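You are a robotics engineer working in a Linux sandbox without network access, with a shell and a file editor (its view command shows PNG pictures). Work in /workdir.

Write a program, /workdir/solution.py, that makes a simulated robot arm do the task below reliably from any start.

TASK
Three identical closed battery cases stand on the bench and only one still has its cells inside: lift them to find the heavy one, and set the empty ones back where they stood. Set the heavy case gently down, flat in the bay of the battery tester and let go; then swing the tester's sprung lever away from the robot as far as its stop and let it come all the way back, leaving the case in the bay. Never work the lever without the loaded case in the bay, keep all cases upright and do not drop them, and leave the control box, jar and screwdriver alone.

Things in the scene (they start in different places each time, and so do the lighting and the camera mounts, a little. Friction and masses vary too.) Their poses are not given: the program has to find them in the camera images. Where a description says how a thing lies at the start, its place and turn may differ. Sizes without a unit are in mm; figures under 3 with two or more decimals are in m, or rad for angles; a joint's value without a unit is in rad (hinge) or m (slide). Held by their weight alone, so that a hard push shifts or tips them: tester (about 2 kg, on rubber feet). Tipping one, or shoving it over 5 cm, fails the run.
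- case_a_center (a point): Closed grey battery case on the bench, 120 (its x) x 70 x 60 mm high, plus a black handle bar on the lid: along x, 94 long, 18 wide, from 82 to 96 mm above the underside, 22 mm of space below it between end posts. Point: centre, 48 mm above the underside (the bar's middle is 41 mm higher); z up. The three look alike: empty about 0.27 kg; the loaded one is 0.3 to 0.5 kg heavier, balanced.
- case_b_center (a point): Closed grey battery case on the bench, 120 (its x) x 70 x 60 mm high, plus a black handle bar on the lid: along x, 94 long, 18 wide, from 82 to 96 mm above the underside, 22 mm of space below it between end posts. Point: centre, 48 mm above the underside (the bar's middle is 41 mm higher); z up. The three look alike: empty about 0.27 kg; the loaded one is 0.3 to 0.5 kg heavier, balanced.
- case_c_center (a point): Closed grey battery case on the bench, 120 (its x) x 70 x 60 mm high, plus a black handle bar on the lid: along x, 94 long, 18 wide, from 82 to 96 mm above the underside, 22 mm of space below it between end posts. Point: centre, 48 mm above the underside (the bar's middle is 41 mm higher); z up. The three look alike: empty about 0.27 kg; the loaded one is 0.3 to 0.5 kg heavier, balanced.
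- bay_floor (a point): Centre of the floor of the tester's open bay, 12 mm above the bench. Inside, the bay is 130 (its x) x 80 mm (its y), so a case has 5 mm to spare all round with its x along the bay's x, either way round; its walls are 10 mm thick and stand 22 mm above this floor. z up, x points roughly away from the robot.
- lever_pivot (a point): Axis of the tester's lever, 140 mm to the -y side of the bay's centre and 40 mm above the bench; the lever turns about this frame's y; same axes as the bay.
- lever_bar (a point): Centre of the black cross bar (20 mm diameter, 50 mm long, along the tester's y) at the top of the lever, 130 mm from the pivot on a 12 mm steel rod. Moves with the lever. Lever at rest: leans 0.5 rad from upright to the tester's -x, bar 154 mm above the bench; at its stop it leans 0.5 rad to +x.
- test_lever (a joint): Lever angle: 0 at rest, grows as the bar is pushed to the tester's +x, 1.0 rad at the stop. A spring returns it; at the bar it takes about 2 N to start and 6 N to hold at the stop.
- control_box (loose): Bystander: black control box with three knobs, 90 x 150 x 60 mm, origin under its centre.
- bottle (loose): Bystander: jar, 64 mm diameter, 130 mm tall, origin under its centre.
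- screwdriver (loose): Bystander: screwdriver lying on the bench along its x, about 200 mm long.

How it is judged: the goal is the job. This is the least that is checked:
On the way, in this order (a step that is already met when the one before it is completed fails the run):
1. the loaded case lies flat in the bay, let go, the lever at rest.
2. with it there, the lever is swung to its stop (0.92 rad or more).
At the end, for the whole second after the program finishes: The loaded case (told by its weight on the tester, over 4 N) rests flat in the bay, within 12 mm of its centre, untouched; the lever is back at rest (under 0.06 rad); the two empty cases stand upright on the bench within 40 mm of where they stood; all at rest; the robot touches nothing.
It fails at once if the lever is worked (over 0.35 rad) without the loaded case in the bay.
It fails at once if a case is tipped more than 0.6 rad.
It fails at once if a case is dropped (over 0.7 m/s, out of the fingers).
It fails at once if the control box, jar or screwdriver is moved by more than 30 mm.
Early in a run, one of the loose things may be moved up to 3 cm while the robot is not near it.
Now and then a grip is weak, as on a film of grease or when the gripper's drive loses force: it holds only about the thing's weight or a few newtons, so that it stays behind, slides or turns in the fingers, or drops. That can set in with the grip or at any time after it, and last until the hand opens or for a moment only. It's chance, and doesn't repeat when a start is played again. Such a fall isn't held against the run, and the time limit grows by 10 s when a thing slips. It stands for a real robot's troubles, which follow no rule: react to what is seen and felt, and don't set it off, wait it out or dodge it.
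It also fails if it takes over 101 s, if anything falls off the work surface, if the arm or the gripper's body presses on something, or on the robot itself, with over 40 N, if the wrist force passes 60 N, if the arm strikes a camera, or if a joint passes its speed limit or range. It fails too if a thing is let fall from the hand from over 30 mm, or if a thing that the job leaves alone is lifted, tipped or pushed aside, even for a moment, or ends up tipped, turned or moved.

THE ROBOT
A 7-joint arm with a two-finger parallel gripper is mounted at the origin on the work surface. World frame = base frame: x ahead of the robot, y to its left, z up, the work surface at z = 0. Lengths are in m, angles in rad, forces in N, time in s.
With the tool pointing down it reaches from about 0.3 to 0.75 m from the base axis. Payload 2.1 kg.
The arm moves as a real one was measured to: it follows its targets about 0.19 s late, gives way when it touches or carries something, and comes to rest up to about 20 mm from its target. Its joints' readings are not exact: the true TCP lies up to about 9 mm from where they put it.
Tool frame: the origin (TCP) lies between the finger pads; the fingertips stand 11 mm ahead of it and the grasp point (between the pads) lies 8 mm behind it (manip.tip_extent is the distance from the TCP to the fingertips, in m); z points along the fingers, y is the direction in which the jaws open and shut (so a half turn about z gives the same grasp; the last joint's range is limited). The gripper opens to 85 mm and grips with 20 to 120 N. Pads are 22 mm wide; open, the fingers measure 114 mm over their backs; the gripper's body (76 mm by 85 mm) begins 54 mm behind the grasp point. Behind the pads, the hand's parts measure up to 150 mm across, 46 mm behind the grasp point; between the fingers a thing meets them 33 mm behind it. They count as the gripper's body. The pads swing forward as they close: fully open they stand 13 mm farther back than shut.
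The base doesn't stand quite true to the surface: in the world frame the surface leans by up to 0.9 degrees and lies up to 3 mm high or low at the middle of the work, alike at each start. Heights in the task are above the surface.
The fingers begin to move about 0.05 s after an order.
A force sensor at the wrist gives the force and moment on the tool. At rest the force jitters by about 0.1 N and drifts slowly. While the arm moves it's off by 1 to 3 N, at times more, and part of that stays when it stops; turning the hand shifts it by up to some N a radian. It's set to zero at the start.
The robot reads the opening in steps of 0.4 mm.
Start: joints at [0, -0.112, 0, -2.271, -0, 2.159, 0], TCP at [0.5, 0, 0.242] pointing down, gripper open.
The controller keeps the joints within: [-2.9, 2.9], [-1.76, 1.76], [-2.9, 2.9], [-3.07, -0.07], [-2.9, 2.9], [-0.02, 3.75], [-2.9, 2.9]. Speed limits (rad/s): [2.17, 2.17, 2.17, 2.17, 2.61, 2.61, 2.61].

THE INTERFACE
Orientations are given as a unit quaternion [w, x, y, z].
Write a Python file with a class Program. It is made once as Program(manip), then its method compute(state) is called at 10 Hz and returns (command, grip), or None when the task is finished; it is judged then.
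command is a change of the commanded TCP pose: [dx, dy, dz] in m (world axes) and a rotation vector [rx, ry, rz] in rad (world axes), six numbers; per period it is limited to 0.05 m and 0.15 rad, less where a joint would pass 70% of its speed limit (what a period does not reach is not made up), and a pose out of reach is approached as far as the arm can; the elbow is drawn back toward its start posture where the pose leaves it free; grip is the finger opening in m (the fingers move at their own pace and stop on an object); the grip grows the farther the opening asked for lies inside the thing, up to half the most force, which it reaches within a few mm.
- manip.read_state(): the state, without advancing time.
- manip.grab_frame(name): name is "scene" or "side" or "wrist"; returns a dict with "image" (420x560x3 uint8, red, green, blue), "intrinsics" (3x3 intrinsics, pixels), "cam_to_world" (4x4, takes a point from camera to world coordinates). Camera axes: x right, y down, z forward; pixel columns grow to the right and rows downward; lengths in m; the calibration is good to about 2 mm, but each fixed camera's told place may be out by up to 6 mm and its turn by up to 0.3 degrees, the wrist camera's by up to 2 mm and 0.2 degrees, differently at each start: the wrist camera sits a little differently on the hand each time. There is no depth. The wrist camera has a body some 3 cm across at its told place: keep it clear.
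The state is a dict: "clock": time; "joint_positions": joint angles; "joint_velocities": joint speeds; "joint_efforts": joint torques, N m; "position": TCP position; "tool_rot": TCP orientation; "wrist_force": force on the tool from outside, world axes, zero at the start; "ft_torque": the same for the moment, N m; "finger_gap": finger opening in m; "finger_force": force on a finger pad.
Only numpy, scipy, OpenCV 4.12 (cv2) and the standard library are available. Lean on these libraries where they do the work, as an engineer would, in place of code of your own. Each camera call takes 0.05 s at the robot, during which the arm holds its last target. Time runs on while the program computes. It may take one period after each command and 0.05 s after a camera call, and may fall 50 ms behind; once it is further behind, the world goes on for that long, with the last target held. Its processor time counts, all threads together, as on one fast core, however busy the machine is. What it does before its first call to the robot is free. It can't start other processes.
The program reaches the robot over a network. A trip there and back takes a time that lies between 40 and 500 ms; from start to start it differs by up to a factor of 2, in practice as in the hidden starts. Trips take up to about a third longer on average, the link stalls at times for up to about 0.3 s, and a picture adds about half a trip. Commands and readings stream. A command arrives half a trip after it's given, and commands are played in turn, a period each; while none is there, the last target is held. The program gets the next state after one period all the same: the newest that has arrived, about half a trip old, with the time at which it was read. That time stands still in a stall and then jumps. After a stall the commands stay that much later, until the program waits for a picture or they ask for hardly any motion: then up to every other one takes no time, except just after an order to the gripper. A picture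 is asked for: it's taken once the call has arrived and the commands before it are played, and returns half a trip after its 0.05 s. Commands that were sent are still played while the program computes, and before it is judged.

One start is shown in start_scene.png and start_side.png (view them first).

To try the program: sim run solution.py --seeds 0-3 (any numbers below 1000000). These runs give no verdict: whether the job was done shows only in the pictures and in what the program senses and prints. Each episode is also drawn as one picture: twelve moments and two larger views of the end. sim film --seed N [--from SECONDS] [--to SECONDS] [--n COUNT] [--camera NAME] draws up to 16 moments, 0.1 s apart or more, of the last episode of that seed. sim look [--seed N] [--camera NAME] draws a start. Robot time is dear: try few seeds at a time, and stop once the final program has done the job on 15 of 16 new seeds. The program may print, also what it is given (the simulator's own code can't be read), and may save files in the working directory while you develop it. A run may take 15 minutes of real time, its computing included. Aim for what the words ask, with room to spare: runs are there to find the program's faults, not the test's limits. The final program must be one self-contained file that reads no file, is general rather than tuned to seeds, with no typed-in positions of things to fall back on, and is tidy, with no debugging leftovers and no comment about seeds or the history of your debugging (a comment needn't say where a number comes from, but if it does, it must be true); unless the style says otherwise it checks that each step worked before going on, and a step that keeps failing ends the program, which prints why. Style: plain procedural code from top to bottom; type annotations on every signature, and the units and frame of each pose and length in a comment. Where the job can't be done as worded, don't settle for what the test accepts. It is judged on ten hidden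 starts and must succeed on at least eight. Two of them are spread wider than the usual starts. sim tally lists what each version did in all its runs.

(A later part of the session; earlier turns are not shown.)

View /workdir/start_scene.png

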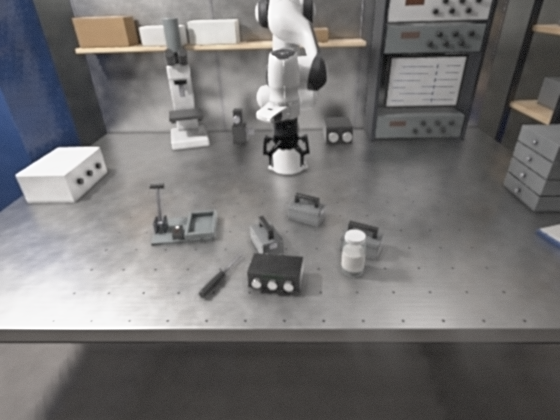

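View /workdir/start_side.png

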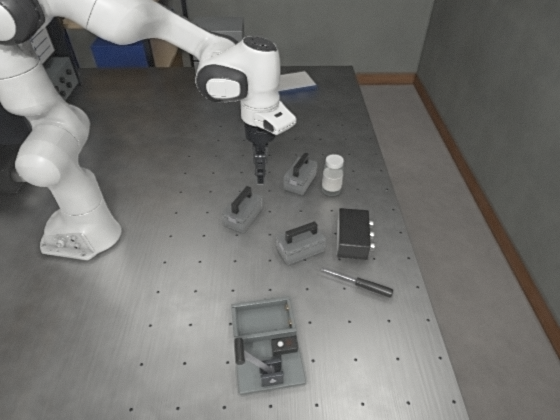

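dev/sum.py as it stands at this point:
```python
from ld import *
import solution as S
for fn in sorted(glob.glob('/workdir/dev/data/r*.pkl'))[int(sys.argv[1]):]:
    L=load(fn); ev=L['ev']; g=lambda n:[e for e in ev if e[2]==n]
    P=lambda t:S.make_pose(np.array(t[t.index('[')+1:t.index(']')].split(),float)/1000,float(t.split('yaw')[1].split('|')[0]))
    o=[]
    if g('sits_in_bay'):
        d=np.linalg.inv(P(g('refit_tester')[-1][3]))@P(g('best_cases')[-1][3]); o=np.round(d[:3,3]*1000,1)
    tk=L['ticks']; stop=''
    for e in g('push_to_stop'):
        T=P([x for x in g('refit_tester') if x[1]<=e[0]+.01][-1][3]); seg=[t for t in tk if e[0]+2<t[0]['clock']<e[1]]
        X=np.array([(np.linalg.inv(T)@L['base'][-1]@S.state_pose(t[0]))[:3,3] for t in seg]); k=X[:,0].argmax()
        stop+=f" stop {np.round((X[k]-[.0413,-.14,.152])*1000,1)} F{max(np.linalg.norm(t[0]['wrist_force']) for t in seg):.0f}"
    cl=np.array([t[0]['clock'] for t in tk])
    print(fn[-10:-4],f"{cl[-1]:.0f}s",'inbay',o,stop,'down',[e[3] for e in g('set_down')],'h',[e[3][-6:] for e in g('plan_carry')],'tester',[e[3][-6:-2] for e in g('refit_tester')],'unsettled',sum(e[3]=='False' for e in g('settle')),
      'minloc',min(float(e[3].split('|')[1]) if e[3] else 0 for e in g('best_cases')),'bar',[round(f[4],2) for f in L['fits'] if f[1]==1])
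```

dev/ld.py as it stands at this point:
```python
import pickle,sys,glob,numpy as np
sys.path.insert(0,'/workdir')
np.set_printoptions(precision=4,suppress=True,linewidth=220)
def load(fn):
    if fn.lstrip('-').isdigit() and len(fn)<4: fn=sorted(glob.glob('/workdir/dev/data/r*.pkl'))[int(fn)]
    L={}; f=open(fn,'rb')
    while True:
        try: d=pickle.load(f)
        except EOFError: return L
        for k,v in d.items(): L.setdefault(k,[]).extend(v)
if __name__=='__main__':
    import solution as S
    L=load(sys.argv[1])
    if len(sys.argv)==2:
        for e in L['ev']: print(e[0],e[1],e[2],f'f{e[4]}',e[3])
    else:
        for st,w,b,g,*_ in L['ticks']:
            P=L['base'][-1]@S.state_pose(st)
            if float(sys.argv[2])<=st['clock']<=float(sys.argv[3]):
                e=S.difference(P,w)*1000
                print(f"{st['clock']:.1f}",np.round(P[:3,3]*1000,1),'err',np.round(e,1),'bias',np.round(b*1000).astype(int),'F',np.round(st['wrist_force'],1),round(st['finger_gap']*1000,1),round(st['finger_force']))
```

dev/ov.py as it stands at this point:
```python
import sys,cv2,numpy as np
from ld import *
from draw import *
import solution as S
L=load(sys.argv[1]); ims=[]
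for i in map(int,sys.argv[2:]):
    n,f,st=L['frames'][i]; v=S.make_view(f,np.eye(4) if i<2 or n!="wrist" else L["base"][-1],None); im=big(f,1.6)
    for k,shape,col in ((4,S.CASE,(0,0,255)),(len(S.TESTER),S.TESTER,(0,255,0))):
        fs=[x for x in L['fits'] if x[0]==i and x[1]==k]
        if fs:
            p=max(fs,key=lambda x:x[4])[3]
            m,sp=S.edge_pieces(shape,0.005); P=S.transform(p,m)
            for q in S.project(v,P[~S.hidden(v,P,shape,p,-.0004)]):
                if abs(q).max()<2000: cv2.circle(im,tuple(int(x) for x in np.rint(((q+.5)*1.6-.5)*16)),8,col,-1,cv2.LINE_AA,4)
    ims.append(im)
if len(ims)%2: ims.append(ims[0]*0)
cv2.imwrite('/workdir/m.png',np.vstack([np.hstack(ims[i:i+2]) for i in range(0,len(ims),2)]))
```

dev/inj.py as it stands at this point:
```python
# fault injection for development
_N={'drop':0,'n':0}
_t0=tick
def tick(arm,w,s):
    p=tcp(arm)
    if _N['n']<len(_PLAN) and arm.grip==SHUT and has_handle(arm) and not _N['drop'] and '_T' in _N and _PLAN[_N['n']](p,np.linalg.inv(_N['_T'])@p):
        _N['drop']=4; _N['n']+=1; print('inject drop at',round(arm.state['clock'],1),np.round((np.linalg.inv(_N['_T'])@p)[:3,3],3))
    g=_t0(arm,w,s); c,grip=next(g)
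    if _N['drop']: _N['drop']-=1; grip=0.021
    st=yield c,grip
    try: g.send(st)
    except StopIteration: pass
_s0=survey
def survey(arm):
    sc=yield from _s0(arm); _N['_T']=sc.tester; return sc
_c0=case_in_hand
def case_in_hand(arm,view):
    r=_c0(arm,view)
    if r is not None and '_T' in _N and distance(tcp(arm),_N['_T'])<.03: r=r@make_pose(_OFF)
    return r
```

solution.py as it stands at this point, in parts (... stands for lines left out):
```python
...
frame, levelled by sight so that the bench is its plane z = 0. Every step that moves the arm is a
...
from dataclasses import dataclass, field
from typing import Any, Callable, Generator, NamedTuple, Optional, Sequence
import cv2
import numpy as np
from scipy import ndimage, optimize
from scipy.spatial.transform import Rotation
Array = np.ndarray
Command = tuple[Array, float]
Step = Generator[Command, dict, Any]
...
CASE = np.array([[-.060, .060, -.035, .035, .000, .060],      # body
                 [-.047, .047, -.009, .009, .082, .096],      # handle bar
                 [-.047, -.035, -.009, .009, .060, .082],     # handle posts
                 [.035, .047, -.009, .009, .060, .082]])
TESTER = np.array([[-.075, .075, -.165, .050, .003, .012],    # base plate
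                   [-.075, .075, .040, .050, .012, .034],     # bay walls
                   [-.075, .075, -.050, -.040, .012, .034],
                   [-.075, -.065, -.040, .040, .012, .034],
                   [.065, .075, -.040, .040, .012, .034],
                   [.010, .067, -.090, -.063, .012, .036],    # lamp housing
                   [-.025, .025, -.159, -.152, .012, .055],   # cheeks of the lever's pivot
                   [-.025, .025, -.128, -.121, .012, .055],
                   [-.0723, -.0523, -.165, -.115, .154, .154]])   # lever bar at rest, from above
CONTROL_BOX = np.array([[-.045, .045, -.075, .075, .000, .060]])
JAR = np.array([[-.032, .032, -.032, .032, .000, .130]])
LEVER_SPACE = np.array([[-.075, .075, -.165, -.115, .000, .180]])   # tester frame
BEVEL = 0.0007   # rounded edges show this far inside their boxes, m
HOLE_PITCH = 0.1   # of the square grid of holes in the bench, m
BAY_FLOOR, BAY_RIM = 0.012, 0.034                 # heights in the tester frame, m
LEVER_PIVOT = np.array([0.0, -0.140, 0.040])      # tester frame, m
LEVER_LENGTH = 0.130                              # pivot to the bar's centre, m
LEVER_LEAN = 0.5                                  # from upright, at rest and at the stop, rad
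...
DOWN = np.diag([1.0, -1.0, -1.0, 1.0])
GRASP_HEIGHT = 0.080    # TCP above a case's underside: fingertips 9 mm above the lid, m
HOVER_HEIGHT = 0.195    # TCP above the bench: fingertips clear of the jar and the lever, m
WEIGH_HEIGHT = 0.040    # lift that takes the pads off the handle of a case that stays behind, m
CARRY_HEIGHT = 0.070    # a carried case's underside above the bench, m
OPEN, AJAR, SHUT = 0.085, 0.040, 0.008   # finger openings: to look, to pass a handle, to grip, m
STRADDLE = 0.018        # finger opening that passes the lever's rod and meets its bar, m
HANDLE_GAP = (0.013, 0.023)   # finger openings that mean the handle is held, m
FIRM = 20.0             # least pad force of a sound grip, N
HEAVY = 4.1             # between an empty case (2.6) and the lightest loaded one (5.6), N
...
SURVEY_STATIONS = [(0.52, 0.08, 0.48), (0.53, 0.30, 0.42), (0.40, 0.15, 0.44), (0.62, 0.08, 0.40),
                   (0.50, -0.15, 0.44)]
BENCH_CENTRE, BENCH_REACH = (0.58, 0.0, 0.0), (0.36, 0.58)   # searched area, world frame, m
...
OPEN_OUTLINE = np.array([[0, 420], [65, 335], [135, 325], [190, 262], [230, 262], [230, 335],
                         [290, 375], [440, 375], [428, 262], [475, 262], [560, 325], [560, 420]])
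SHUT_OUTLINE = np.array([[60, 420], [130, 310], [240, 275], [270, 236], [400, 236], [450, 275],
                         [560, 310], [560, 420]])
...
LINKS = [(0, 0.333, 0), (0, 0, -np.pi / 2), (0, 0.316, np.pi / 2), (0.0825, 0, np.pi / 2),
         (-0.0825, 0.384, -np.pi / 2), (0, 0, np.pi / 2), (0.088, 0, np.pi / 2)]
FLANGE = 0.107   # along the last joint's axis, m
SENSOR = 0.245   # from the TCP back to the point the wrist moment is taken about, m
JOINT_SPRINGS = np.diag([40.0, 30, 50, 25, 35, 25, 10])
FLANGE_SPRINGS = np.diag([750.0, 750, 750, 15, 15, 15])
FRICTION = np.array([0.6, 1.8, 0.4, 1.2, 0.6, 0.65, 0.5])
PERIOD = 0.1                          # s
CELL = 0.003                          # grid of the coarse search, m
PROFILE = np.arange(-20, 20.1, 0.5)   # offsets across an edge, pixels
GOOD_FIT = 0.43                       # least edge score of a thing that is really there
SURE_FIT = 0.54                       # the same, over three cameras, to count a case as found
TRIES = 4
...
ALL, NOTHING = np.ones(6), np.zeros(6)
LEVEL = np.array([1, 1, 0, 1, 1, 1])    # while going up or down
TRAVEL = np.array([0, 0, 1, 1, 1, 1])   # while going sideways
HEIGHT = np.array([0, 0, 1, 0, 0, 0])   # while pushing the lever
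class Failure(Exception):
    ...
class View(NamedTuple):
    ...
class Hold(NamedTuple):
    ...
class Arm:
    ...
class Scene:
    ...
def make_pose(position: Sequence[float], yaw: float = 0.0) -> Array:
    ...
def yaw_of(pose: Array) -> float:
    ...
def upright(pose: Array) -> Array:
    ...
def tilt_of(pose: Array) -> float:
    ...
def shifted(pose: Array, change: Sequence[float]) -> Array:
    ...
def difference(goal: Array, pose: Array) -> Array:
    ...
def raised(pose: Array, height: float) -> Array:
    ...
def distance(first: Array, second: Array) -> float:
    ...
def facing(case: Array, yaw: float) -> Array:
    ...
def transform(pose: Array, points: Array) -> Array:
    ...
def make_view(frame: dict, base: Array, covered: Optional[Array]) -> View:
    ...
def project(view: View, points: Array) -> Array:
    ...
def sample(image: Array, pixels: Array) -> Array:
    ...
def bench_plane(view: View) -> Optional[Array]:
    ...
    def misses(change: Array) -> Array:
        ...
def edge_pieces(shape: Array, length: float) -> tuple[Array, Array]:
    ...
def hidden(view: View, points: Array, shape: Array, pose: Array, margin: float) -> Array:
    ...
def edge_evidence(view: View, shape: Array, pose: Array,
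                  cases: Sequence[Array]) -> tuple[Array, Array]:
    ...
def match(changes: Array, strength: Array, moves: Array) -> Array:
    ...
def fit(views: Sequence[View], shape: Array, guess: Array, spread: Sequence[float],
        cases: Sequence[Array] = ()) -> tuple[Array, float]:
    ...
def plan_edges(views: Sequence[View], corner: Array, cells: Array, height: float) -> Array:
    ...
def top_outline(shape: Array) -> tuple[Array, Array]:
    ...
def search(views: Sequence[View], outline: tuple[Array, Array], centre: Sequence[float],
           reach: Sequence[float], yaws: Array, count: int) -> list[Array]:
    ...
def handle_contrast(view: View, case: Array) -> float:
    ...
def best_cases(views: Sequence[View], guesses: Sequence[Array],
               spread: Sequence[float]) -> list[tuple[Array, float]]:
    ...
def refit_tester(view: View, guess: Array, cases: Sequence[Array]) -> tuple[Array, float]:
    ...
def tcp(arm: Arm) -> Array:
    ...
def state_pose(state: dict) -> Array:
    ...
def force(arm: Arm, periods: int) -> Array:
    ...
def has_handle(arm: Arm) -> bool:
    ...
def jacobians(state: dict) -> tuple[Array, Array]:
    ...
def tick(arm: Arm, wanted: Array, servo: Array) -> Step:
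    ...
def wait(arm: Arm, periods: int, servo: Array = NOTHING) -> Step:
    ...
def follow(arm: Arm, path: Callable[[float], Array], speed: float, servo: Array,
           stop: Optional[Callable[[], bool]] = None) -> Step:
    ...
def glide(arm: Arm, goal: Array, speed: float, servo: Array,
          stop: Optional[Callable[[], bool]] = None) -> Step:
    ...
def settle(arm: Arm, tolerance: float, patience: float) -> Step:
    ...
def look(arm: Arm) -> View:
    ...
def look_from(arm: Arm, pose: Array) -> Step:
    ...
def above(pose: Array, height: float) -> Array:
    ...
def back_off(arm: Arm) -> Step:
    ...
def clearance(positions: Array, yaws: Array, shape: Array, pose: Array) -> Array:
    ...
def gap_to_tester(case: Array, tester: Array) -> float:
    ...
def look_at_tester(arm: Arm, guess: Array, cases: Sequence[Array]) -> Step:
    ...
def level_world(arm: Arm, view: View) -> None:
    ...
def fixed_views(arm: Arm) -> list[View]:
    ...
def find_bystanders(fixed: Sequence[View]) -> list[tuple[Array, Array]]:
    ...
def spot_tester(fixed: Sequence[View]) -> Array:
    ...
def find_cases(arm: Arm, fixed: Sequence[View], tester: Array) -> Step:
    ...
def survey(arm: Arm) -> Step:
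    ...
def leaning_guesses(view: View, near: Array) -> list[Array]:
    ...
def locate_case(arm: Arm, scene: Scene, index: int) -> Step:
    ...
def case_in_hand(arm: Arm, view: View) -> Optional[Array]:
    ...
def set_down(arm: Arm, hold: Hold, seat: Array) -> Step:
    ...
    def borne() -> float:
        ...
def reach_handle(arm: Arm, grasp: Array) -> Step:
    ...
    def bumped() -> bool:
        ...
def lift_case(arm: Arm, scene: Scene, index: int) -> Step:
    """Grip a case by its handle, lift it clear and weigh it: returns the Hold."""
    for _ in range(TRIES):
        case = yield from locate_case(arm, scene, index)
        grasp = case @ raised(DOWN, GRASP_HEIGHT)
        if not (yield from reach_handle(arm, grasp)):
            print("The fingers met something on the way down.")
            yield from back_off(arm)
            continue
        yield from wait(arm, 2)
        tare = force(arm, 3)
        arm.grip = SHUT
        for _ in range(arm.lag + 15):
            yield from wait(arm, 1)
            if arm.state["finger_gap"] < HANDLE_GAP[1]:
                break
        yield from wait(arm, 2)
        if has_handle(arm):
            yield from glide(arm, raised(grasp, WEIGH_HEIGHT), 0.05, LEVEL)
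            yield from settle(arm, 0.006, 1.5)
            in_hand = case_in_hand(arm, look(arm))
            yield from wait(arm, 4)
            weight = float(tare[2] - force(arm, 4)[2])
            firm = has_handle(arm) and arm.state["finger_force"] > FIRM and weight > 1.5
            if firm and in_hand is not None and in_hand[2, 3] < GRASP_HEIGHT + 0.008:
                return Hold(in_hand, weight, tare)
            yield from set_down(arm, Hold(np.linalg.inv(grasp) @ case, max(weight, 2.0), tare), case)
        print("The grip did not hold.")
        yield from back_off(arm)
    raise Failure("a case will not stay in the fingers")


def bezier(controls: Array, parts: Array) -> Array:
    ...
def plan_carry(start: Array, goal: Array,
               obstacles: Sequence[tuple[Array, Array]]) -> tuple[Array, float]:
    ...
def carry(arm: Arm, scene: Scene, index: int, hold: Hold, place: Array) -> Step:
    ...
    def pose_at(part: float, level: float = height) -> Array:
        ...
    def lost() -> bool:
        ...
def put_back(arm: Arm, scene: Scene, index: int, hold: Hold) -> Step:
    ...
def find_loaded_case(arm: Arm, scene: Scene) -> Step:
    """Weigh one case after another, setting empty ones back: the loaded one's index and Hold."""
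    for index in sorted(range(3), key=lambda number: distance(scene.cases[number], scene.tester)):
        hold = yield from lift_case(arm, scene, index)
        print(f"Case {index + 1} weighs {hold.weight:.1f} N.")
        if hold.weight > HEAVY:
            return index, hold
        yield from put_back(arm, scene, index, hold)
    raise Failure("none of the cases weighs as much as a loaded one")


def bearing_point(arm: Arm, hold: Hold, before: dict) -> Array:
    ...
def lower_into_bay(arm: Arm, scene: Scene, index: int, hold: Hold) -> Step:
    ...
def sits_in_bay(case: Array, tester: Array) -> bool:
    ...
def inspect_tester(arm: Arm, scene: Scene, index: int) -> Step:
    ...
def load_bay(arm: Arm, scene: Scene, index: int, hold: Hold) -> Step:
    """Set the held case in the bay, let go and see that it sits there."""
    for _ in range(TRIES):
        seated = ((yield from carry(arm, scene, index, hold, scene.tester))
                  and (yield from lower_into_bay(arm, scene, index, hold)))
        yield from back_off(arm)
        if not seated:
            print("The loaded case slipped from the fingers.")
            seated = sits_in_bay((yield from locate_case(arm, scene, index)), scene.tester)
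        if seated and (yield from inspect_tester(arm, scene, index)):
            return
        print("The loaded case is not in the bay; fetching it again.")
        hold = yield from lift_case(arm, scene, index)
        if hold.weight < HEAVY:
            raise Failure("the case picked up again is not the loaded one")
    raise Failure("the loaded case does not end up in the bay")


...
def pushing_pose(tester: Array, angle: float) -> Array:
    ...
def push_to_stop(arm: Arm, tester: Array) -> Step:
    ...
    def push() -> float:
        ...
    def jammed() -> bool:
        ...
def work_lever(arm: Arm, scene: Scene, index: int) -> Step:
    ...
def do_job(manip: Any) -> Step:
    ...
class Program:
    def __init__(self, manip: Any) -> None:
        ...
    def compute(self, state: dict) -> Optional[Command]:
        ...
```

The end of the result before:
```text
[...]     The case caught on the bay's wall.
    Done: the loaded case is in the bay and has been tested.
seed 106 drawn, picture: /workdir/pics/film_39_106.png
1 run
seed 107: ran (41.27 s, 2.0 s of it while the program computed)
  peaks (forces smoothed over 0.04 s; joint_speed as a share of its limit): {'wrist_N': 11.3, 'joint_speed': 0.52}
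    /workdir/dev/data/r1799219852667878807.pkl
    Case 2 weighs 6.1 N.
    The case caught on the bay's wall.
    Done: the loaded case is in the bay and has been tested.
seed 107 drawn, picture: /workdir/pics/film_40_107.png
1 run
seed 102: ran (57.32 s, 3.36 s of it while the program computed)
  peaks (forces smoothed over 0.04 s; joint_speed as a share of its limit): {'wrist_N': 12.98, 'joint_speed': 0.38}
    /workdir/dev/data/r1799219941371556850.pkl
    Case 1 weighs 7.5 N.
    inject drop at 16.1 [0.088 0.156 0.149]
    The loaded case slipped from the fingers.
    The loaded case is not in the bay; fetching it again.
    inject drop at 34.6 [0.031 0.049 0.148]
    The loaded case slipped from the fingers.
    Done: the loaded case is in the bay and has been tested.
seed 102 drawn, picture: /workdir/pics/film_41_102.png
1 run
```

```bash
cd /workdir; python3 dev/sum.py -3; python3 dev/ld.py -1 | sed -n 12,60p | cut -c1-330; sim film --seed 102 --from 34 --to 41 --n 8 --camera side
```

```text
010098 41s inbay [-2.3 -2.4 12.9]  stop [ 1.6  0.3 -7.1] F11 down ['0.0195', '-0.0015'] h ['0.0700'] tester ['0.58', '0.56', '0.58', '0.67', '0.68'] unsettled 0 minloc 0.647 bar [0.63, 0.62]
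878807 40s inbay [ 0.9  1.3 14. ]  stop [ 1.7 -1.2 -5. ] F11 down ['0.0253', '0.0025'] h ['0.0700'] tester ['0.86', '0.83', '0.87', '0.82', '0.84'] unsettled 0 minloc 0.7477 bar [0.61, 0.61]
556850 56s inbay [-4.1 -2.3 14.6]  stop [ 1.4 -3.  -4.2] F13 down [] h ['0.0700', '0.0700'] tester ['0.85', '0.83', '0.83'] unsettled 1 minloc 0.4976 bar [0.68, 0.66]
14.1 14.2 plan_carry f7 [[0.573, 0.089, 1.386], [0.518, 0.006, 0.896], [0.463, -0.078, 0.407], [0.408, -0.162, -0.082]] | 0.0700
14.1 16.8 carry f7 False
20.3 20.6 best_cases f9 [479.96   -54.2774   0.2857] rp -0.003 0.025 yaw 0.471 | 0.8363 | [ 391.0836 -215.2002   22.3728] rp -0.355 -0.047 yaw -0.081 | 0.5732 | [488.0944 -79.981   32.2217] rp 0.005 -0.221 yaw 0.486 | 0.5409 | [477.4355 -52.6931  27.9558] rp 0.063 -0.257 yaw 0.482 | 0.5254 | [460.4441 -61.7102  30.0116] rp 0.071
20.6 20.6 best_cases f9 [447.2601 -71.1046  -0.0886] rp -0.000 -0.001 yaw 0.472 | 0.4976
23.5 23.8 best_cases f11 [482.2195 -52.6164   0.024 ] rp 0.002 0.007 yaw 0.473 | 0.9452 | [474.2373 -43.0576  30.1977] rp -0.003 -0.035 yaw 0.492 | 0.5802 | [494.6193 -78.3256  27.4617] rp -0.051 -0.234 yaw 0.478 | 0.5239 | [ 408.328  -130.8055   28.2899] rp -0.318 0.002 yaw -0.094 | 0.5212 | [476.0871 -42.0132  31.4947] rp 0.00
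23.8 23.9 best_cases f11 [483.029  -52.6598  -0.704 ] rp -0.001 0.000 yaw 0.478 | 0.9551 | [482.6697 -52.6195  -0.387 ] rp 0.001 -0.001 yaw 0.471 | 0.9471
17.7 23.9 locate_case f11 [483.029  -52.6598  -0.704 ] rp -0.001 0.000 yaw 0.478
23.9 23.9 sits_in_bay f11 False
26.8 27.2 best_cases f13 [482.1977 -52.1063  -0.1011] rp 0.007 0.003 yaw 0.474 | 0.9397 | [495.4186 -79.3056  28.21  ] rp -0.070 -0.233 yaw 0.481 | 0.5531 | [ 408.1182 -128.7461   30.6611] rp -0.307 0.015 yaw -0.102 | 0.5151 | [456.4668 -47.6205  31.5507] rp 0.043 -0.015 yaw 0.462 | 0.5002 | [477.0013 -41.0632  30.9764] rp 0.007
27.2 27.2 best_cases f13 [482.6796 -52.4875  -0.5233] rp 0.000 -0.001 yaw 0.475 | 0.9554 | [482.5889 -52.5764  -0.4674] rp 0.001 0.000 yaw 0.476 | 0.9536
23.9 27.2 locate_case f13 [482.6796 -52.4875  -0.5233] rp 0.000 -0.001 yaw 0.475
29.7 30.1 settle f13 True
31.6 32.4 settle f13 True
32.6 32.6 case_in_hand f14 [ 1.2051  1.3861 77.6673] rp -0.000 -0.000 yaw -0.000
23.9 33.0 lift_case f14 [ 1.2051  1.3861 77.6673] rp -0.000 -0.000 yaw -0.000 | 7.4317 | [0.12, -0.041, 0.058]
33.0 33.1 plan_carry f14 [[0.484, -0.053, 0.475], [0.459, -0.089, 0.29], [0.434, -0.126, 0.104], [0.408, -0.162, -0.082]] | 0.0700
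33.0 34.8 carry f14 True
34.8 35.9 settle f14 False
36.1 36.1 case_in_hand f15 None
34.8 36.1 lower_into_bay f15 False
39.5 39.8 best_cases f17 [ 406.5235 -159.8444   12.237 ] rp 0.004 0.024 yaw -0.092 | 0.9125 | [ 415.9072 -158.5069   16.9917] rp -0.004 -0.187 yaw -0.007 | 0.7188 | [ 397.417  -154.7799   32.8209] rp 0.040 0.023 yaw -0.108 | 0.6564 | [ 378.5852 -158.0087   18.8319] rp -0.002 0.116 yaw -0.055 | 0.5750 | [ 404.0384 -190.0457   28.
39.8 40.0 best_cases f17 [ 407.1594 -159.4842   -1.6715] rp 0.001 0.002 yaw -0.072 | 0.6186 | [ 410.4703 -131.2549   -0.8166] rp 0.001 0.000 yaw -0.091 | 0.4949 | [ 428.9934 -150.4235   -0.9061] rp 0.003 -0.001 yaw -0.066 | 0.4794
37.0 40.0 locate_case f17 [ 406.5235 -159.8444   12.237 ] rp 0.004 0.024 yaw -0.092
40.0 40.0 sits_in_bay f17 True
41.6 41.6 refit_tester f18 [ 409.3017 -161.9621   -0.0878] rp -0.000 0.001 yaw -0.087 | 0.8303
41.6 41.6 best_cases f18 [ 404.9821 -164.2285   13.8475] rp 0.003 0.024 yaw -0.087 | 0.7243
41.6 41.6 sits_in_bay f18 True
14.1 41.6 load_bay f18 None
43.6 44.0 settle f18 True
41.6 54.2 push_to_stop f18 True
55.9 56.0 refit_tester f19 [ 408.7235 -162.1373   -0.2388] rp 0.000 0.001 yaw -0.086 | 0.8368
56.0 56.0 best_cases f19 [ 404.4827 -164.0465   14.3287] rp 0.003 0.025 yaw -0.088 | 0.7193
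56.0 56.0 sits_in_bay f19 True
41.6 56.0 work_lever f19 None
picture: /workdir/pics/part_0_102.png
```

```bash
cd /workdir; cat > dev/p6.py <<'E'
s=open('/workdir/solution.py').read()
def rep(a,b):
    global s
    assert s.count(a)==1,(s.count(a),a)
    s=s.replace(a,b)
rep('''    """Grip a case by its handle, lift it clear and weigh it: returns the Hold."""
    for _ in range(TRIES):
        case = yield from locate_case(arm, scene, index)
''','''    """Grip the case just located by its handle, lift it clear and weigh it: returns the Hold."""
    for attempt in range(TRIES):
        case = (yield from locate_case(arm, scene, index)) if attempt else scene.cases[index]
''')
rep('''scene.tester)):
        hold = yield from lift_case''','''scene.tester)):
        yield from locate_case(arm, scene, index)
        hold = yield from lift_case''')
rep('''        if not seated:
            print("The loaded case slipped from the fingers.")
            seated = sits_in_bay((yield from locate_case(arm, scene, index)), scene.tester)
        if seated and (yield from inspect_tester(arm, scene, index)):
            return
        print("The loaded case is not in the bay; fetching it again.")
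''','''        if seated and (yield from inspect_tester(arm, scene, index)):
            return
        print("The loaded case is not seen seated." if seated else "The loaded case slipped.")
        case = yield from locate_case(arm, scene, index)
        if sits_in_bay(case, scene.tester) and (yield from inspect_tester(arm, scene, index)):
            return
        print("It is not in the bay; fetching it again.")
''')
open('/workdir/solution.py','w').write(s)
E
python3 dev/p6.py; sed -i "s/if r is not None and '_T' in _N and/if r is not None and not _N['n'] and '_T' in _N and/" dev/inj.py
inj(){ (cat solution.py; echo "_PLAN=$2; _OFF=$3"; cat dev/inj.py dev/tail.py) > dev/inj_$1.py; sim run dev/inj_$1.py --seeds $1 | grep -v "printed"; }
P="[lambda p,r: np.hypot(r[0,3],r[1,3])<.04 and p[2,3]<.135]"
inj 106 "$P" "[0,-.012,0]"; inj 100 "$P" "[.012,0,0]"; python3 dev/sum.py -2; for k in -2 -1; do python3 dev/ld.py $k | sed -n 12,40p | cut -c1-250; done
```

```text
seed 106: ran (54.49 s, 2.38 s of it while the program computed)
  peaks (forces smoothed over 0.04 s; joint_speed as a share of its limit): {'wrist_N': 10.87, 'joint_speed': 0.38}
    /workdir/dev/data/r1799220104055669334.pkl
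    Case 3 weighs 6.5 N.
    inject drop at 18.3 [0.001 0.019 0.133]
    The case caught on the bay's wall.
    The loaded case slipped.
    It is not in the bay; fetching it again.
    Done: the loaded case is in the bay and has been tested.
seed 106 drawn, picture: /workdir/pics/film_42_106.png
1 run
seed 100: ran (39.88 s, 2.33 s of it while the program computed)
  peaks (forces smoothed over 0.04 s; joint_speed as a share of its limit): {'wrist_N': 11.93, 'joint_speed': 0.36}
    /workdir/dev/data/r1799220233871137746.pkl
    Case 1 weighs 6.9 N.
    inject drop at 18.2 [-0.01   0.005  0.134]
    The loaded case slipped.
    Done: the loaded case is in the bay and has been tested.
seed 100 drawn, picture: /workdir/pics/film_43_100.png
1 run
669334 53s inbay [-0.3 -2.8 13. ]  stop [ 1.6  0.7 -6.9] F11 down ['0.0397', '-0.0002'] h ['0.0700', '0.0700'] tester ['0.58', '0.57', '0.65', '0.64', '0.66', '0.67'] unsettled 0 minloc 0.6191 bar [0.6, 0.62]
137746 38s inbay [ 3.6 -0.8 12.8]  stop [-0.7 -2.8 -3.7] F12 down ['None'] h ['0.0700'] tester ['0.76', '0.71', '0.72', '0.71'] unsettled 0 minloc 0.5495 bar [0.58, 0.59]
12.8 12.9 plan_carry f7 [[0.67, 0.004, -0.109], [0.633, -0.064, -0.08], [0.597, -0.131, -0.051], [0.56, -0.199, -0.021]] | 0.0700
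12.8 15.4 carry f7 True
15.4 15.8 settle f7 True
16.0 16.0 case_in_hand f8 [-1.0969 13.4526 80.8245] rp -0.000 0.000 yaw 0.006
16.0 16.1 refit_tester f8 [ 561.1233 -195.1646   -0.8235] rp 0.000 0.001 yaw -0.022 | 0.5794
16.5 16.9 settle f8 True
17.1 17.1 case_in_hand f9 [-1.2192 13.3537 80.6158] rp 0.000 -0.000 yaw 0.002
17.1 17.2 refit_tester f9 [ 561.144  -194.6314   -1.1431] rp 0.000 0.000 yaw -0.020 | 0.6570
17.7 19.0 set_down f9 0.0397
19.7 20.8 settle f9 True
21.0 21.0 case_in_hand f10 None
15.4 21.0 lower_into_bay f10 False
24.2 24.6 best_cases f12 [ 562.0902 -177.2719   22.9965] rp 0.378 0.010 yaw -0.020 | 0.9114 | [ 563.6344 -198.3799    1.8357] rp -0.017 0.027 yaw -0.016 | 0.6391 | [ 555.0381 -206.2675   35.6176] rp -0.055 -0.039 yaw -0.010 | 0.5456 | [ 555.0512 -246
24.6 24.7 best_cases f12 [ 565.2654 -197.2629   -0.3188] rp -0.002 0.001 yaw -0.019 | 0.6191 | [ 562.9678 -197.4522    9.7479] rp 0.001 -0.000 yaw -0.032 | 0.5401
21.9 24.7 locate_case f12 [ 562.0902 -177.2719   22.9965] rp 0.378 0.010 yaw -0.020
24.7 24.7 sits_in_bay f12 False
27.4 27.8 settle f12 True
29.3 30.1 settle f12 True
30.3 30.3 case_in_hand f13 [-2.9757  1.8443 81.4893] rp 0.000 -0.001 yaw 0.002
24.7 30.7 lift_case f13 [-2.9757  1.8443 81.4893] rp 0.000 -0.001 yaw 0.002 | 6.3243 | [-0.105, -0.126, 0.551]
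30.7 30.8 plan_carry f13 [[0.559, -0.178, -0.022], [0.56, -0.184, -0.021], [0.56, -0.189, -0.021], [0.561, -0.195, -0.02]] | 0.0700
30.7 31.9 carry f13 True
31.9 32.6 settle f13 True
32.8 32.8 case_in_hand f14 [-2.9513  1.7519 81.3446] rp 0.000 -0.000 yaw -0.000
32.8 32.8 refit_tester f14 [ 561.2062 -195.3469   -1.4693] rp 0.000 0.000 yaw -0.020 | 0.6458
33.3 36.7 set_down f14 -0.0002
31.9 36.7 lower_into_bay f14 True
39.1 39.2 refit_tester f15 [ 560.862  -199.0482   -1.4273] rp -0.000 0.001 yaw -0.023 | 0.6673
39.2 39.2 best_cases f15 [ 560.2207 -201.644    11.3125] rp 0.001 0.001 yaw -0.025 | 0.7397
13.7 13.8 plan_carry f7 [[0.443, 0.132, 0.886], [0.449, 0.042, 0.527], [0.454, -0.048, 0.168], [0.46, -0.138, -0.191]] | 0.0700
13.7 16.5 carry f7 True
16.5 16.9 settle f7 True
17.2 17.2 case_in_hand f8 [11.7526  1.8609 75.3744] rp -0.000 -0.000 yaw 0.003
17.2 17.3 refit_tester f8 [ 460.7684 -134.6907   -0.7573] rp 0.001 0.001 yaw -0.188 | 0.7144
18.0 19.0 set_down f8 None
16.5 19.0 lower_into_bay f8 False
22.4 22.9 best_cases f10 [ 475.3912 -136.4166   25.3068] rp 0.011 -0.194 yaw -0.083 | 0.6205 | [ 445.7806 -141.6688   24.5731] rp 0.030 0.249 yaw -0.052 | 0.4759
22.9 22.9 best_cases f10 [ 465.7674 -138.2888   13.0439] rp -0.003 0.001 yaw -0.231 | 0.6533 | [ 466.5549 -138.4048    0.9842] rp 0.000 -0.002 yaw -0.212 | 0.5918
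20.1 22.9 locate_case f10 [ 465.7674 -138.2888   13.0439] rp -0.003 0.001 yaw -0.231
22.9 22.9 sits_in_bay f10 True
24.6 24.7 refit_tester f11 [ 459.6826 -137.8195   -0.3032] rp 0.000 0.001 yaw -0.190 | 0.7256
24.7 24.7 best_cases f11 [ 461.7037 -141.6821   12.7182] rp -0.003 0.001 yaw -0.210 | 0.5495
24.7 24.7 sits_in_bay f11 True
13.7 24.7 load_bay f11 None
26.6 27.0 settle f11 True
24.7 36.8 push_to_stop f11 True
38.4 38.5 refit_tester f12 [ 459.5487 -138.2978   -0.067 ] rp -0.000 0.000 yaw -0.192 | 0.7162
38.5 38.5 best_cases f12 [ 462.9476 -139.8058   12.7184] rp -0.006 0.001 yaw -0.259 | 0.6113
38.5 38.5 sits_in_bay f12 True
24.7 38.5 work_lever f12 None
```

```bash
cd /workdir; python3 dev/ov.py -1 9 10 11 12; python3 dev/ld.py -1 18 19.5
```

View /workdir/m.png

View /workdir/pics/film_43_100.png

```text
18.1 [ 453.3 -132.4  136.3] err [ 3.8 -1.7  5.7 -3.4  6.4 -9.6] bias [  5   0  14   2 -18  -7] F [-0.   0.8 -6.3] 17.2 59
18.2 [ 451.2 -130.9  133.7] err [ 1.6 -0.2  5.1 -1.8  6.8 -9.3] bias [  5   0  14   3 -19  -6] F [ 0.1  0.4 -6.7] 17.2 59
18.3 [ 450.  -129.9  132. ] err [ 0.4  0.8  5.4  0.4  6.1 -8.8] bias [  5   0  14   3 -20  -4] F [-0.3 -0.1 -6.6] 17.2 59
18.4 [ 449.5 -129.3  130.9] err [-0.1  1.4  6.3  2.6  3.8 -8.4] bias [  5  -1  14   3 -21  -3] F [-1.2  0.2 -1.2] 19.6 0
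18.5 [ 452.  -129.9  131.7] err [ 2.4  0.8  9.1  2.1 -6.  -7.8] bias [  5  -1  14   3 -21  -3] F [-0.3 -0.2 -0.1] 21.1 0
18.6 [ 453.4 -130.5  132.2] err [  3.8   0.2   9.6   1.7 -11.6  -7. ] bias [  5  -1  14   3 -21  -3] F [-0.3 -0.2 -0. ] 21.1 0
18.7 [ 454.1 -130.8  132.5] err [  4.5  -0.1   9.9   1.5 -14.6  -6.3] bias [  5  -1  14   3 -21  -3] F [-0.3 -0.   0.3] 21.1 0
18.8 [ 454.5 -130.9  132.7] err [  4.9  -0.3  10.    1.3 -16.1  -6. ] bias [  5  -1  14   3 -21  -3] F [-0.4  0.1  0.1] 18.4 0
18.9 [ 454.6 -131.   132.7] err [  5.   -0.3  10.1   1.1 -16.6  -5.8] bias [  5  -1  14   3 -21  -3] F [-0.2  0.1  0.1] 8.2 0
19.0 [ 454.6 -130.9  132.7] err [  5.1  -0.2  12.1   1.  -16.8  -5.7] bias [  5  -1  14   3 -21  -3] F [-0.2  0.2  0.1] 7.8 0
19.1 [ 454.7 -130.9  132.7] err [  5.1  -0.2  12.1   0.9 -16.8  -5.7] bias [  5  -1  14   3 -21  -3] F [-0.2  0.1 -0. ] 7.8 0
19.2 [ 454.8 -130.9  132.8] err [  5.2  -0.2  12.1   0.9 -17.3  -5.7] bias [  5  -1  14   3 -21  -3] F [-0.2  0.3  0.2] 10.6 0
19.3 [ 454.7 -130.9  132.6] err [  5.2  -0.2  12.    1.  -18.   -5.6] bias [  5  -1  14   3 -21  -3] F [-0.3 -0.   0.1] 25.0 0
19.4 [ 454.6 -130.8  132.4] err [  5.   -0.1  11.8   1.  -18.1  -5.6] bias [  5  -1  14   3 -21  -3] F [-0.2  0.2  0. ] 39.1 0
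19.5 [ 454.5 -130.8  132.3] err [  5.   -0.1   7.6   1.  -18.2  -5.6] bias [  5  -1  14   3 -21  -3] F [ 0.   0.3 -0.2] 39.9 0
```

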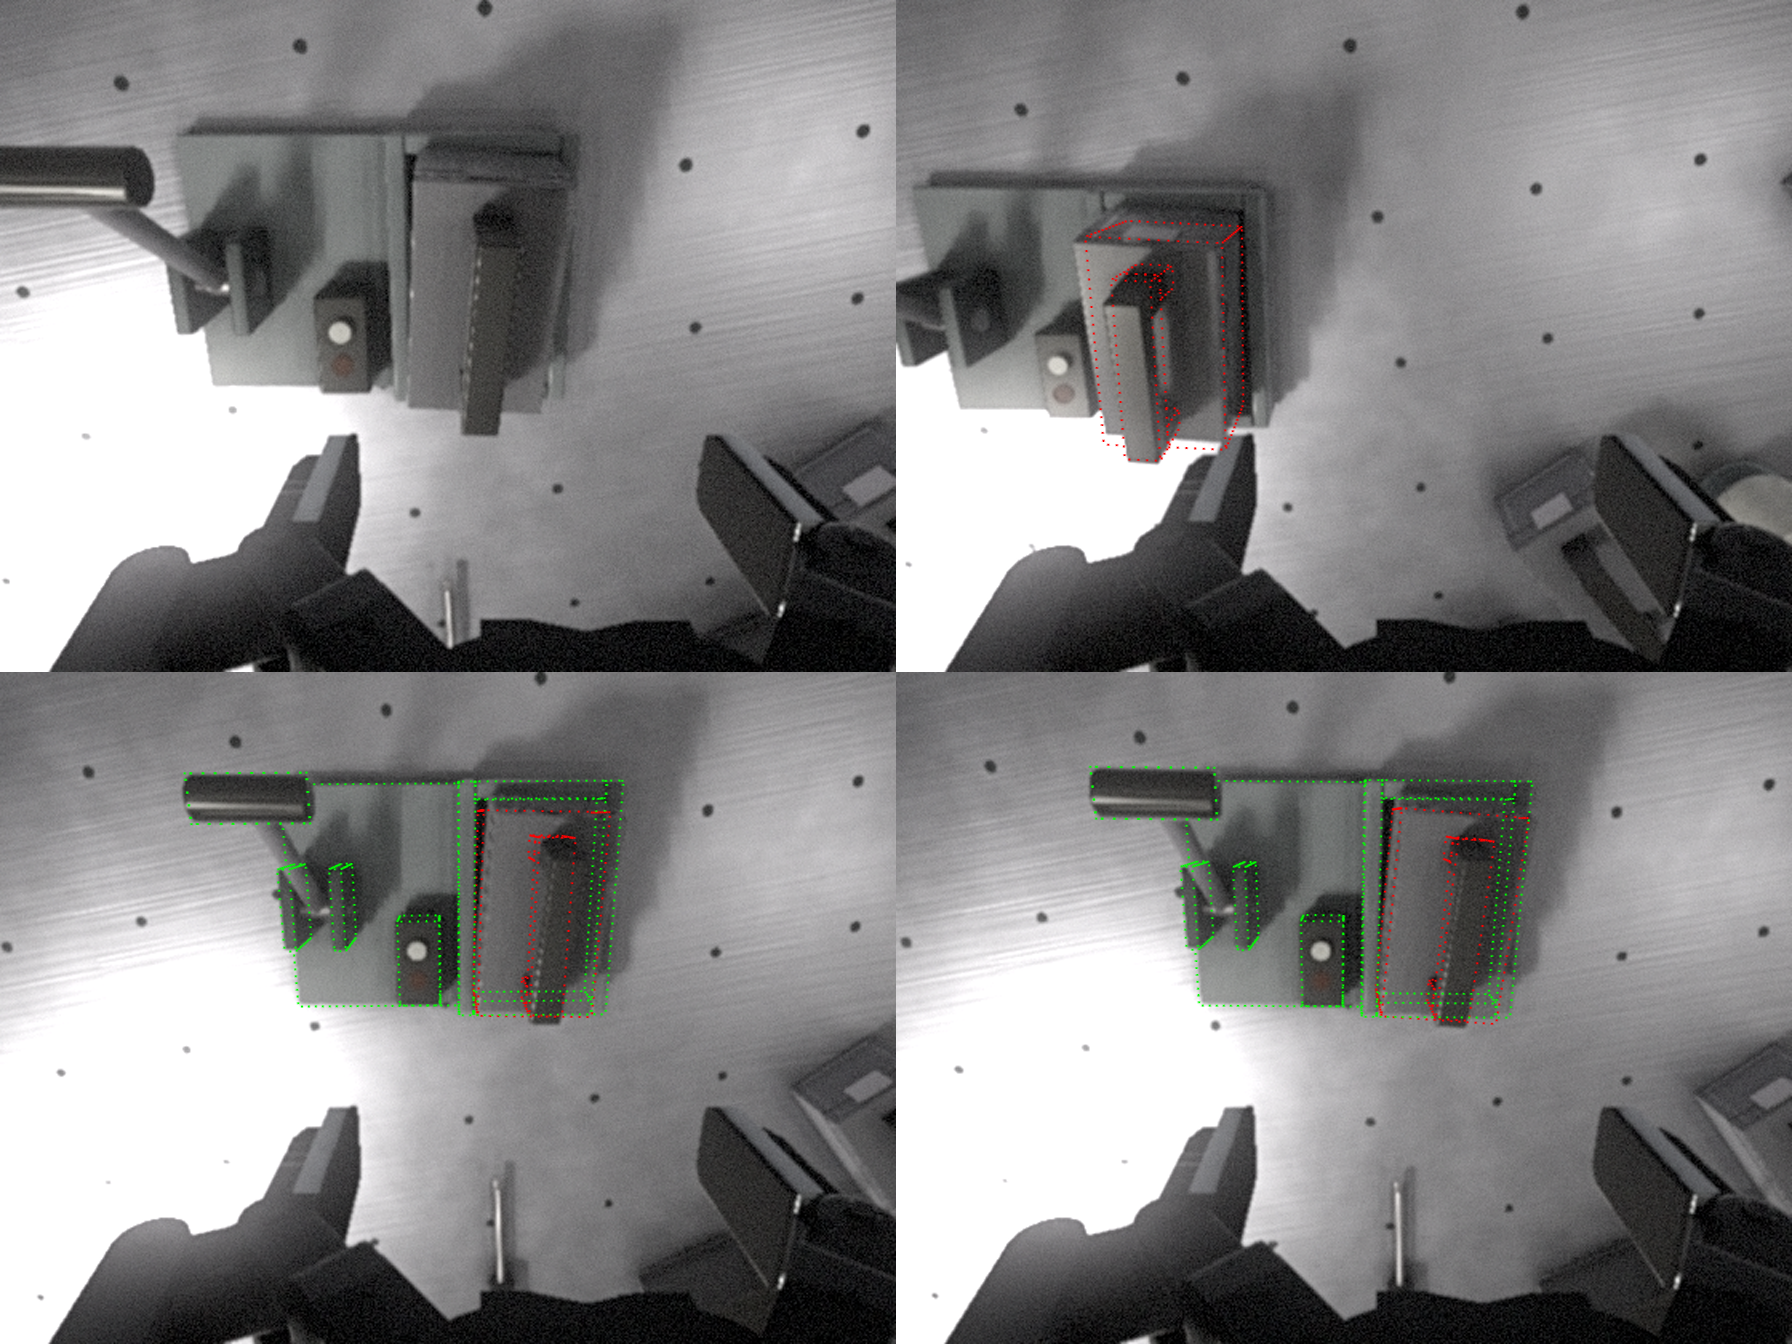

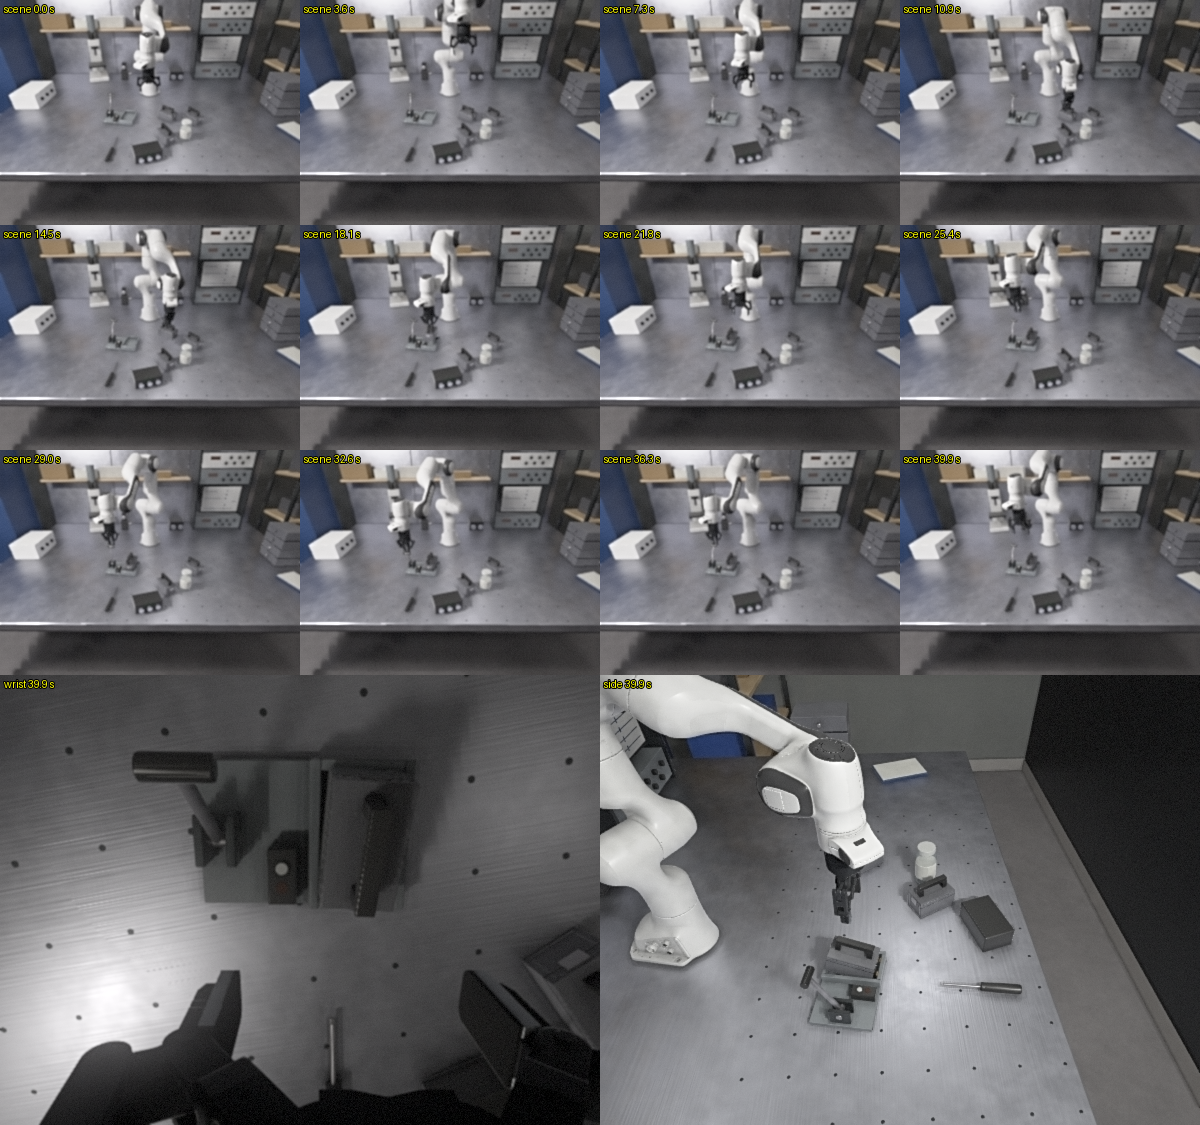

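```bash
cd /workdir/dev; cat > lean.py <<'E'
from ld import *
import solution as S, cv2, time
cv2.setNumThreads(1)
pp=lambda p,s:f"{np.round(p[:3,3]*1000)} r{p[2,1]:.2f} p{-p[2,0]:.2f} y{S.yaw_of(p):.2f} s{s:.2f}"
for name,(i,j) in (('1799220233871137746',(9,10)),('1799220104055669334',(11,12)),('1799219941371556850',(16,17)),('1799219941371556850',(8,9))):
    L=load(f'data/r{name}.pkl'); B=L['base'][-1]; vs=[S.make_view(L['frames'][k][1],B,S.OPEN_OUTLINE) for k in (i,j)]
    g=[f[2] for f in L['fits'] if f[0]==j and f[1]==4][-3]; print('guess',pp(g,0))
    t=time.time(); gs=S.leaning_guesses(vs if len(sys.argv)>1 else vs[0],g)
    r=S.best_cases(vs,gs,(0.008, 0.008, 0.008, 0.12, 0.1, 0.08)); print(len(gs),time.time()-t)
    for p,s in r[:5]: print('   ',pp(p,s),[round(S.handle_contrast(v,p),2) for v in vs])
    if len(sys.argv)==1:
        rng=np.random.default_rng(0); gs=[S.make_pose([*g[:2,3],.024],S.yaw_of(g))@S.shifted(np.eye(4),rng.uniform(-1,1,6)*[.02,.02,.005,.3,.25,.1]) for _ in range(120)]
        r=sorted([S.fit(vs,S.CASE,x,(0.008, 0.008, 0.008, 0.12, 0.1, 0.08)) for x in gs],key=lambda x:-x[1])
        for p,s in r[:4]: print(' R ',pp(p,s),[round(S.handle_contrast(v,p),2) for v in vs])
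E
OMP_NUM_THREADS=1 OPENBLAS_NUM_THREADS=1 python3 lean.py
```

```text
guess [ 461. -135.   11.] r0.00 p0.00 y-0.19 s0.00
18 1.7646098136901855
    [ 475. -136.   25.] r0.01 p-0.19 y-0.08 s0.62 [0.36, 0.08]
    [ 446. -142.   25.] r0.03 p0.25 y-0.05 s0.48 [0.12, -0.64]
 R  [ 453. -134.   22.] r0.02 p0.19 y-0.24 s0.87 [0.37, 0.04]
 R  [ 452. -134.   23.] r0.01 p0.20 y-0.24 s0.87 [0.36, 0.04]
 R  [ 453. -134.   23.] r0.01 p0.19 y-0.24 s0.87 [0.38, 0.04]
 R  [ 453. -135.   22.] r0.00 p0.19 y-0.24 s0.86 [0.38, 0.05]
guess [ 561. -195.   11.] r0.00 p0.00 y-0.02 s0.00
18 1.7669224739074707
    [ 562. -177.   23.] r0.38 p0.01 y-0.02 s0.91 [0.43, 0.51]
    [ 564. -198.    2.] r-0.02 p0.03 y-0.02 s0.64 [0.58, 0.33]
    [ 555. -206.   36.] r-0.05 p-0.04 y-0.01 s0.55 [0.53, 0.51]
    [ 555. -246.   27.] r-0.40 p0.05 y-0.03 s0.48 [0.24, 0.19]
    [ 556. -136.   34.] r0.31 p-0.03 y-0.02 s0.45 [0.25, -0.09]
 R  [ 562. -178.   22.] r0.37 p0.03 y-0.03 s0.92 [0.43, 0.53]
 R  [ 562. -178.   22.] r0.37 p0.02 y-0.03 s0.92 [0.43, 0.52]
 R  [ 562. -178.   22.] r0.37 p0.01 y-0.02 s0.90 [0.43, 0.51]
 R  [ 562. -183.   20.] r0.31 p0.01 y-0.02 s0.84 [0.42, 0.53]
guess [ 425. -144.    0.] r0.00 p-0.00 y0.04 s0.00
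18 1.6745481491088867
    [ 407. -160.   12.] r0.00 p0.02 y-0.09 s0.91 [0.45, 0.26]
    [ 416. -159.   17.] r-0.00 p-0.19 y-0.01 s0.72 [0.45, 0.26]
    [ 397. -155.   33.] r0.04 p0.02 y-0.11 s0.66 [0.45, -0.57]
    [ 379. -158.   19.] r-0.00 p0.12 y-0.06 s0.58 [0.43, 0.15]
    [ 404. -190.   29.] r-0.36 p0.02 y-0.08 s0.55 [0.51, 0.13]
 R  [ 407. -160.   13.] r0.01 p0.02 y-0.09 s0.92 [0.46, 0.26]
 R  [ 408. -159.   12.] r0.01 p-0.01 y-0.08 s0.89 [0.45, 0.26]
 R  [ 409. -159.   12.] r0.01 p-0.02 y-0.09 s0.87 [0.44, 0.27]
 R  [ 414. -160.   14.] r0.00 p-0.12 y-0.05 s0.77 [0.46, 0.27]
guess [ 445. -119.    0.] r0.00 p-0.00 y0.17 s0.00
18 1.6075387001037598
    [480. -54.   0.] r-0.00 p0.02 y0.47 s0.84 [0.5, 0.12]
    [ 391. -215.   22.] r-0.36 p-0.05 y-0.08 s0.57 [0.57, -0.36]
    [488. -80.  32.] r0.00 p-0.22 y0.49 s0.54 [0.3, -0.28]
    [477. -53.  28.] r0.06 p-0.26 y0.48 s0.53 [0.49, -0.21]
    [460. -62.  30.] r0.07 p0.01 y0.49 s0.49 [0.53, -0.29]
 R  [ 430. -143.   19.] r0.35 p-0.18 y0.18 s0.42 [0.07, -0.38]
 R  [ 451. -102.   25.] r-0.21 p0.15 y0.21 s0.39 [0.59, 0.08]
 R  [ 429. -137.   20.] r0.16 p0.14 y0.21 s0.38 [-0.21, -0.26]
 R  [ 458. -105.   21.] r0.32 p0.22 y0.32 s0.37 [-0.04, -0.27]
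```

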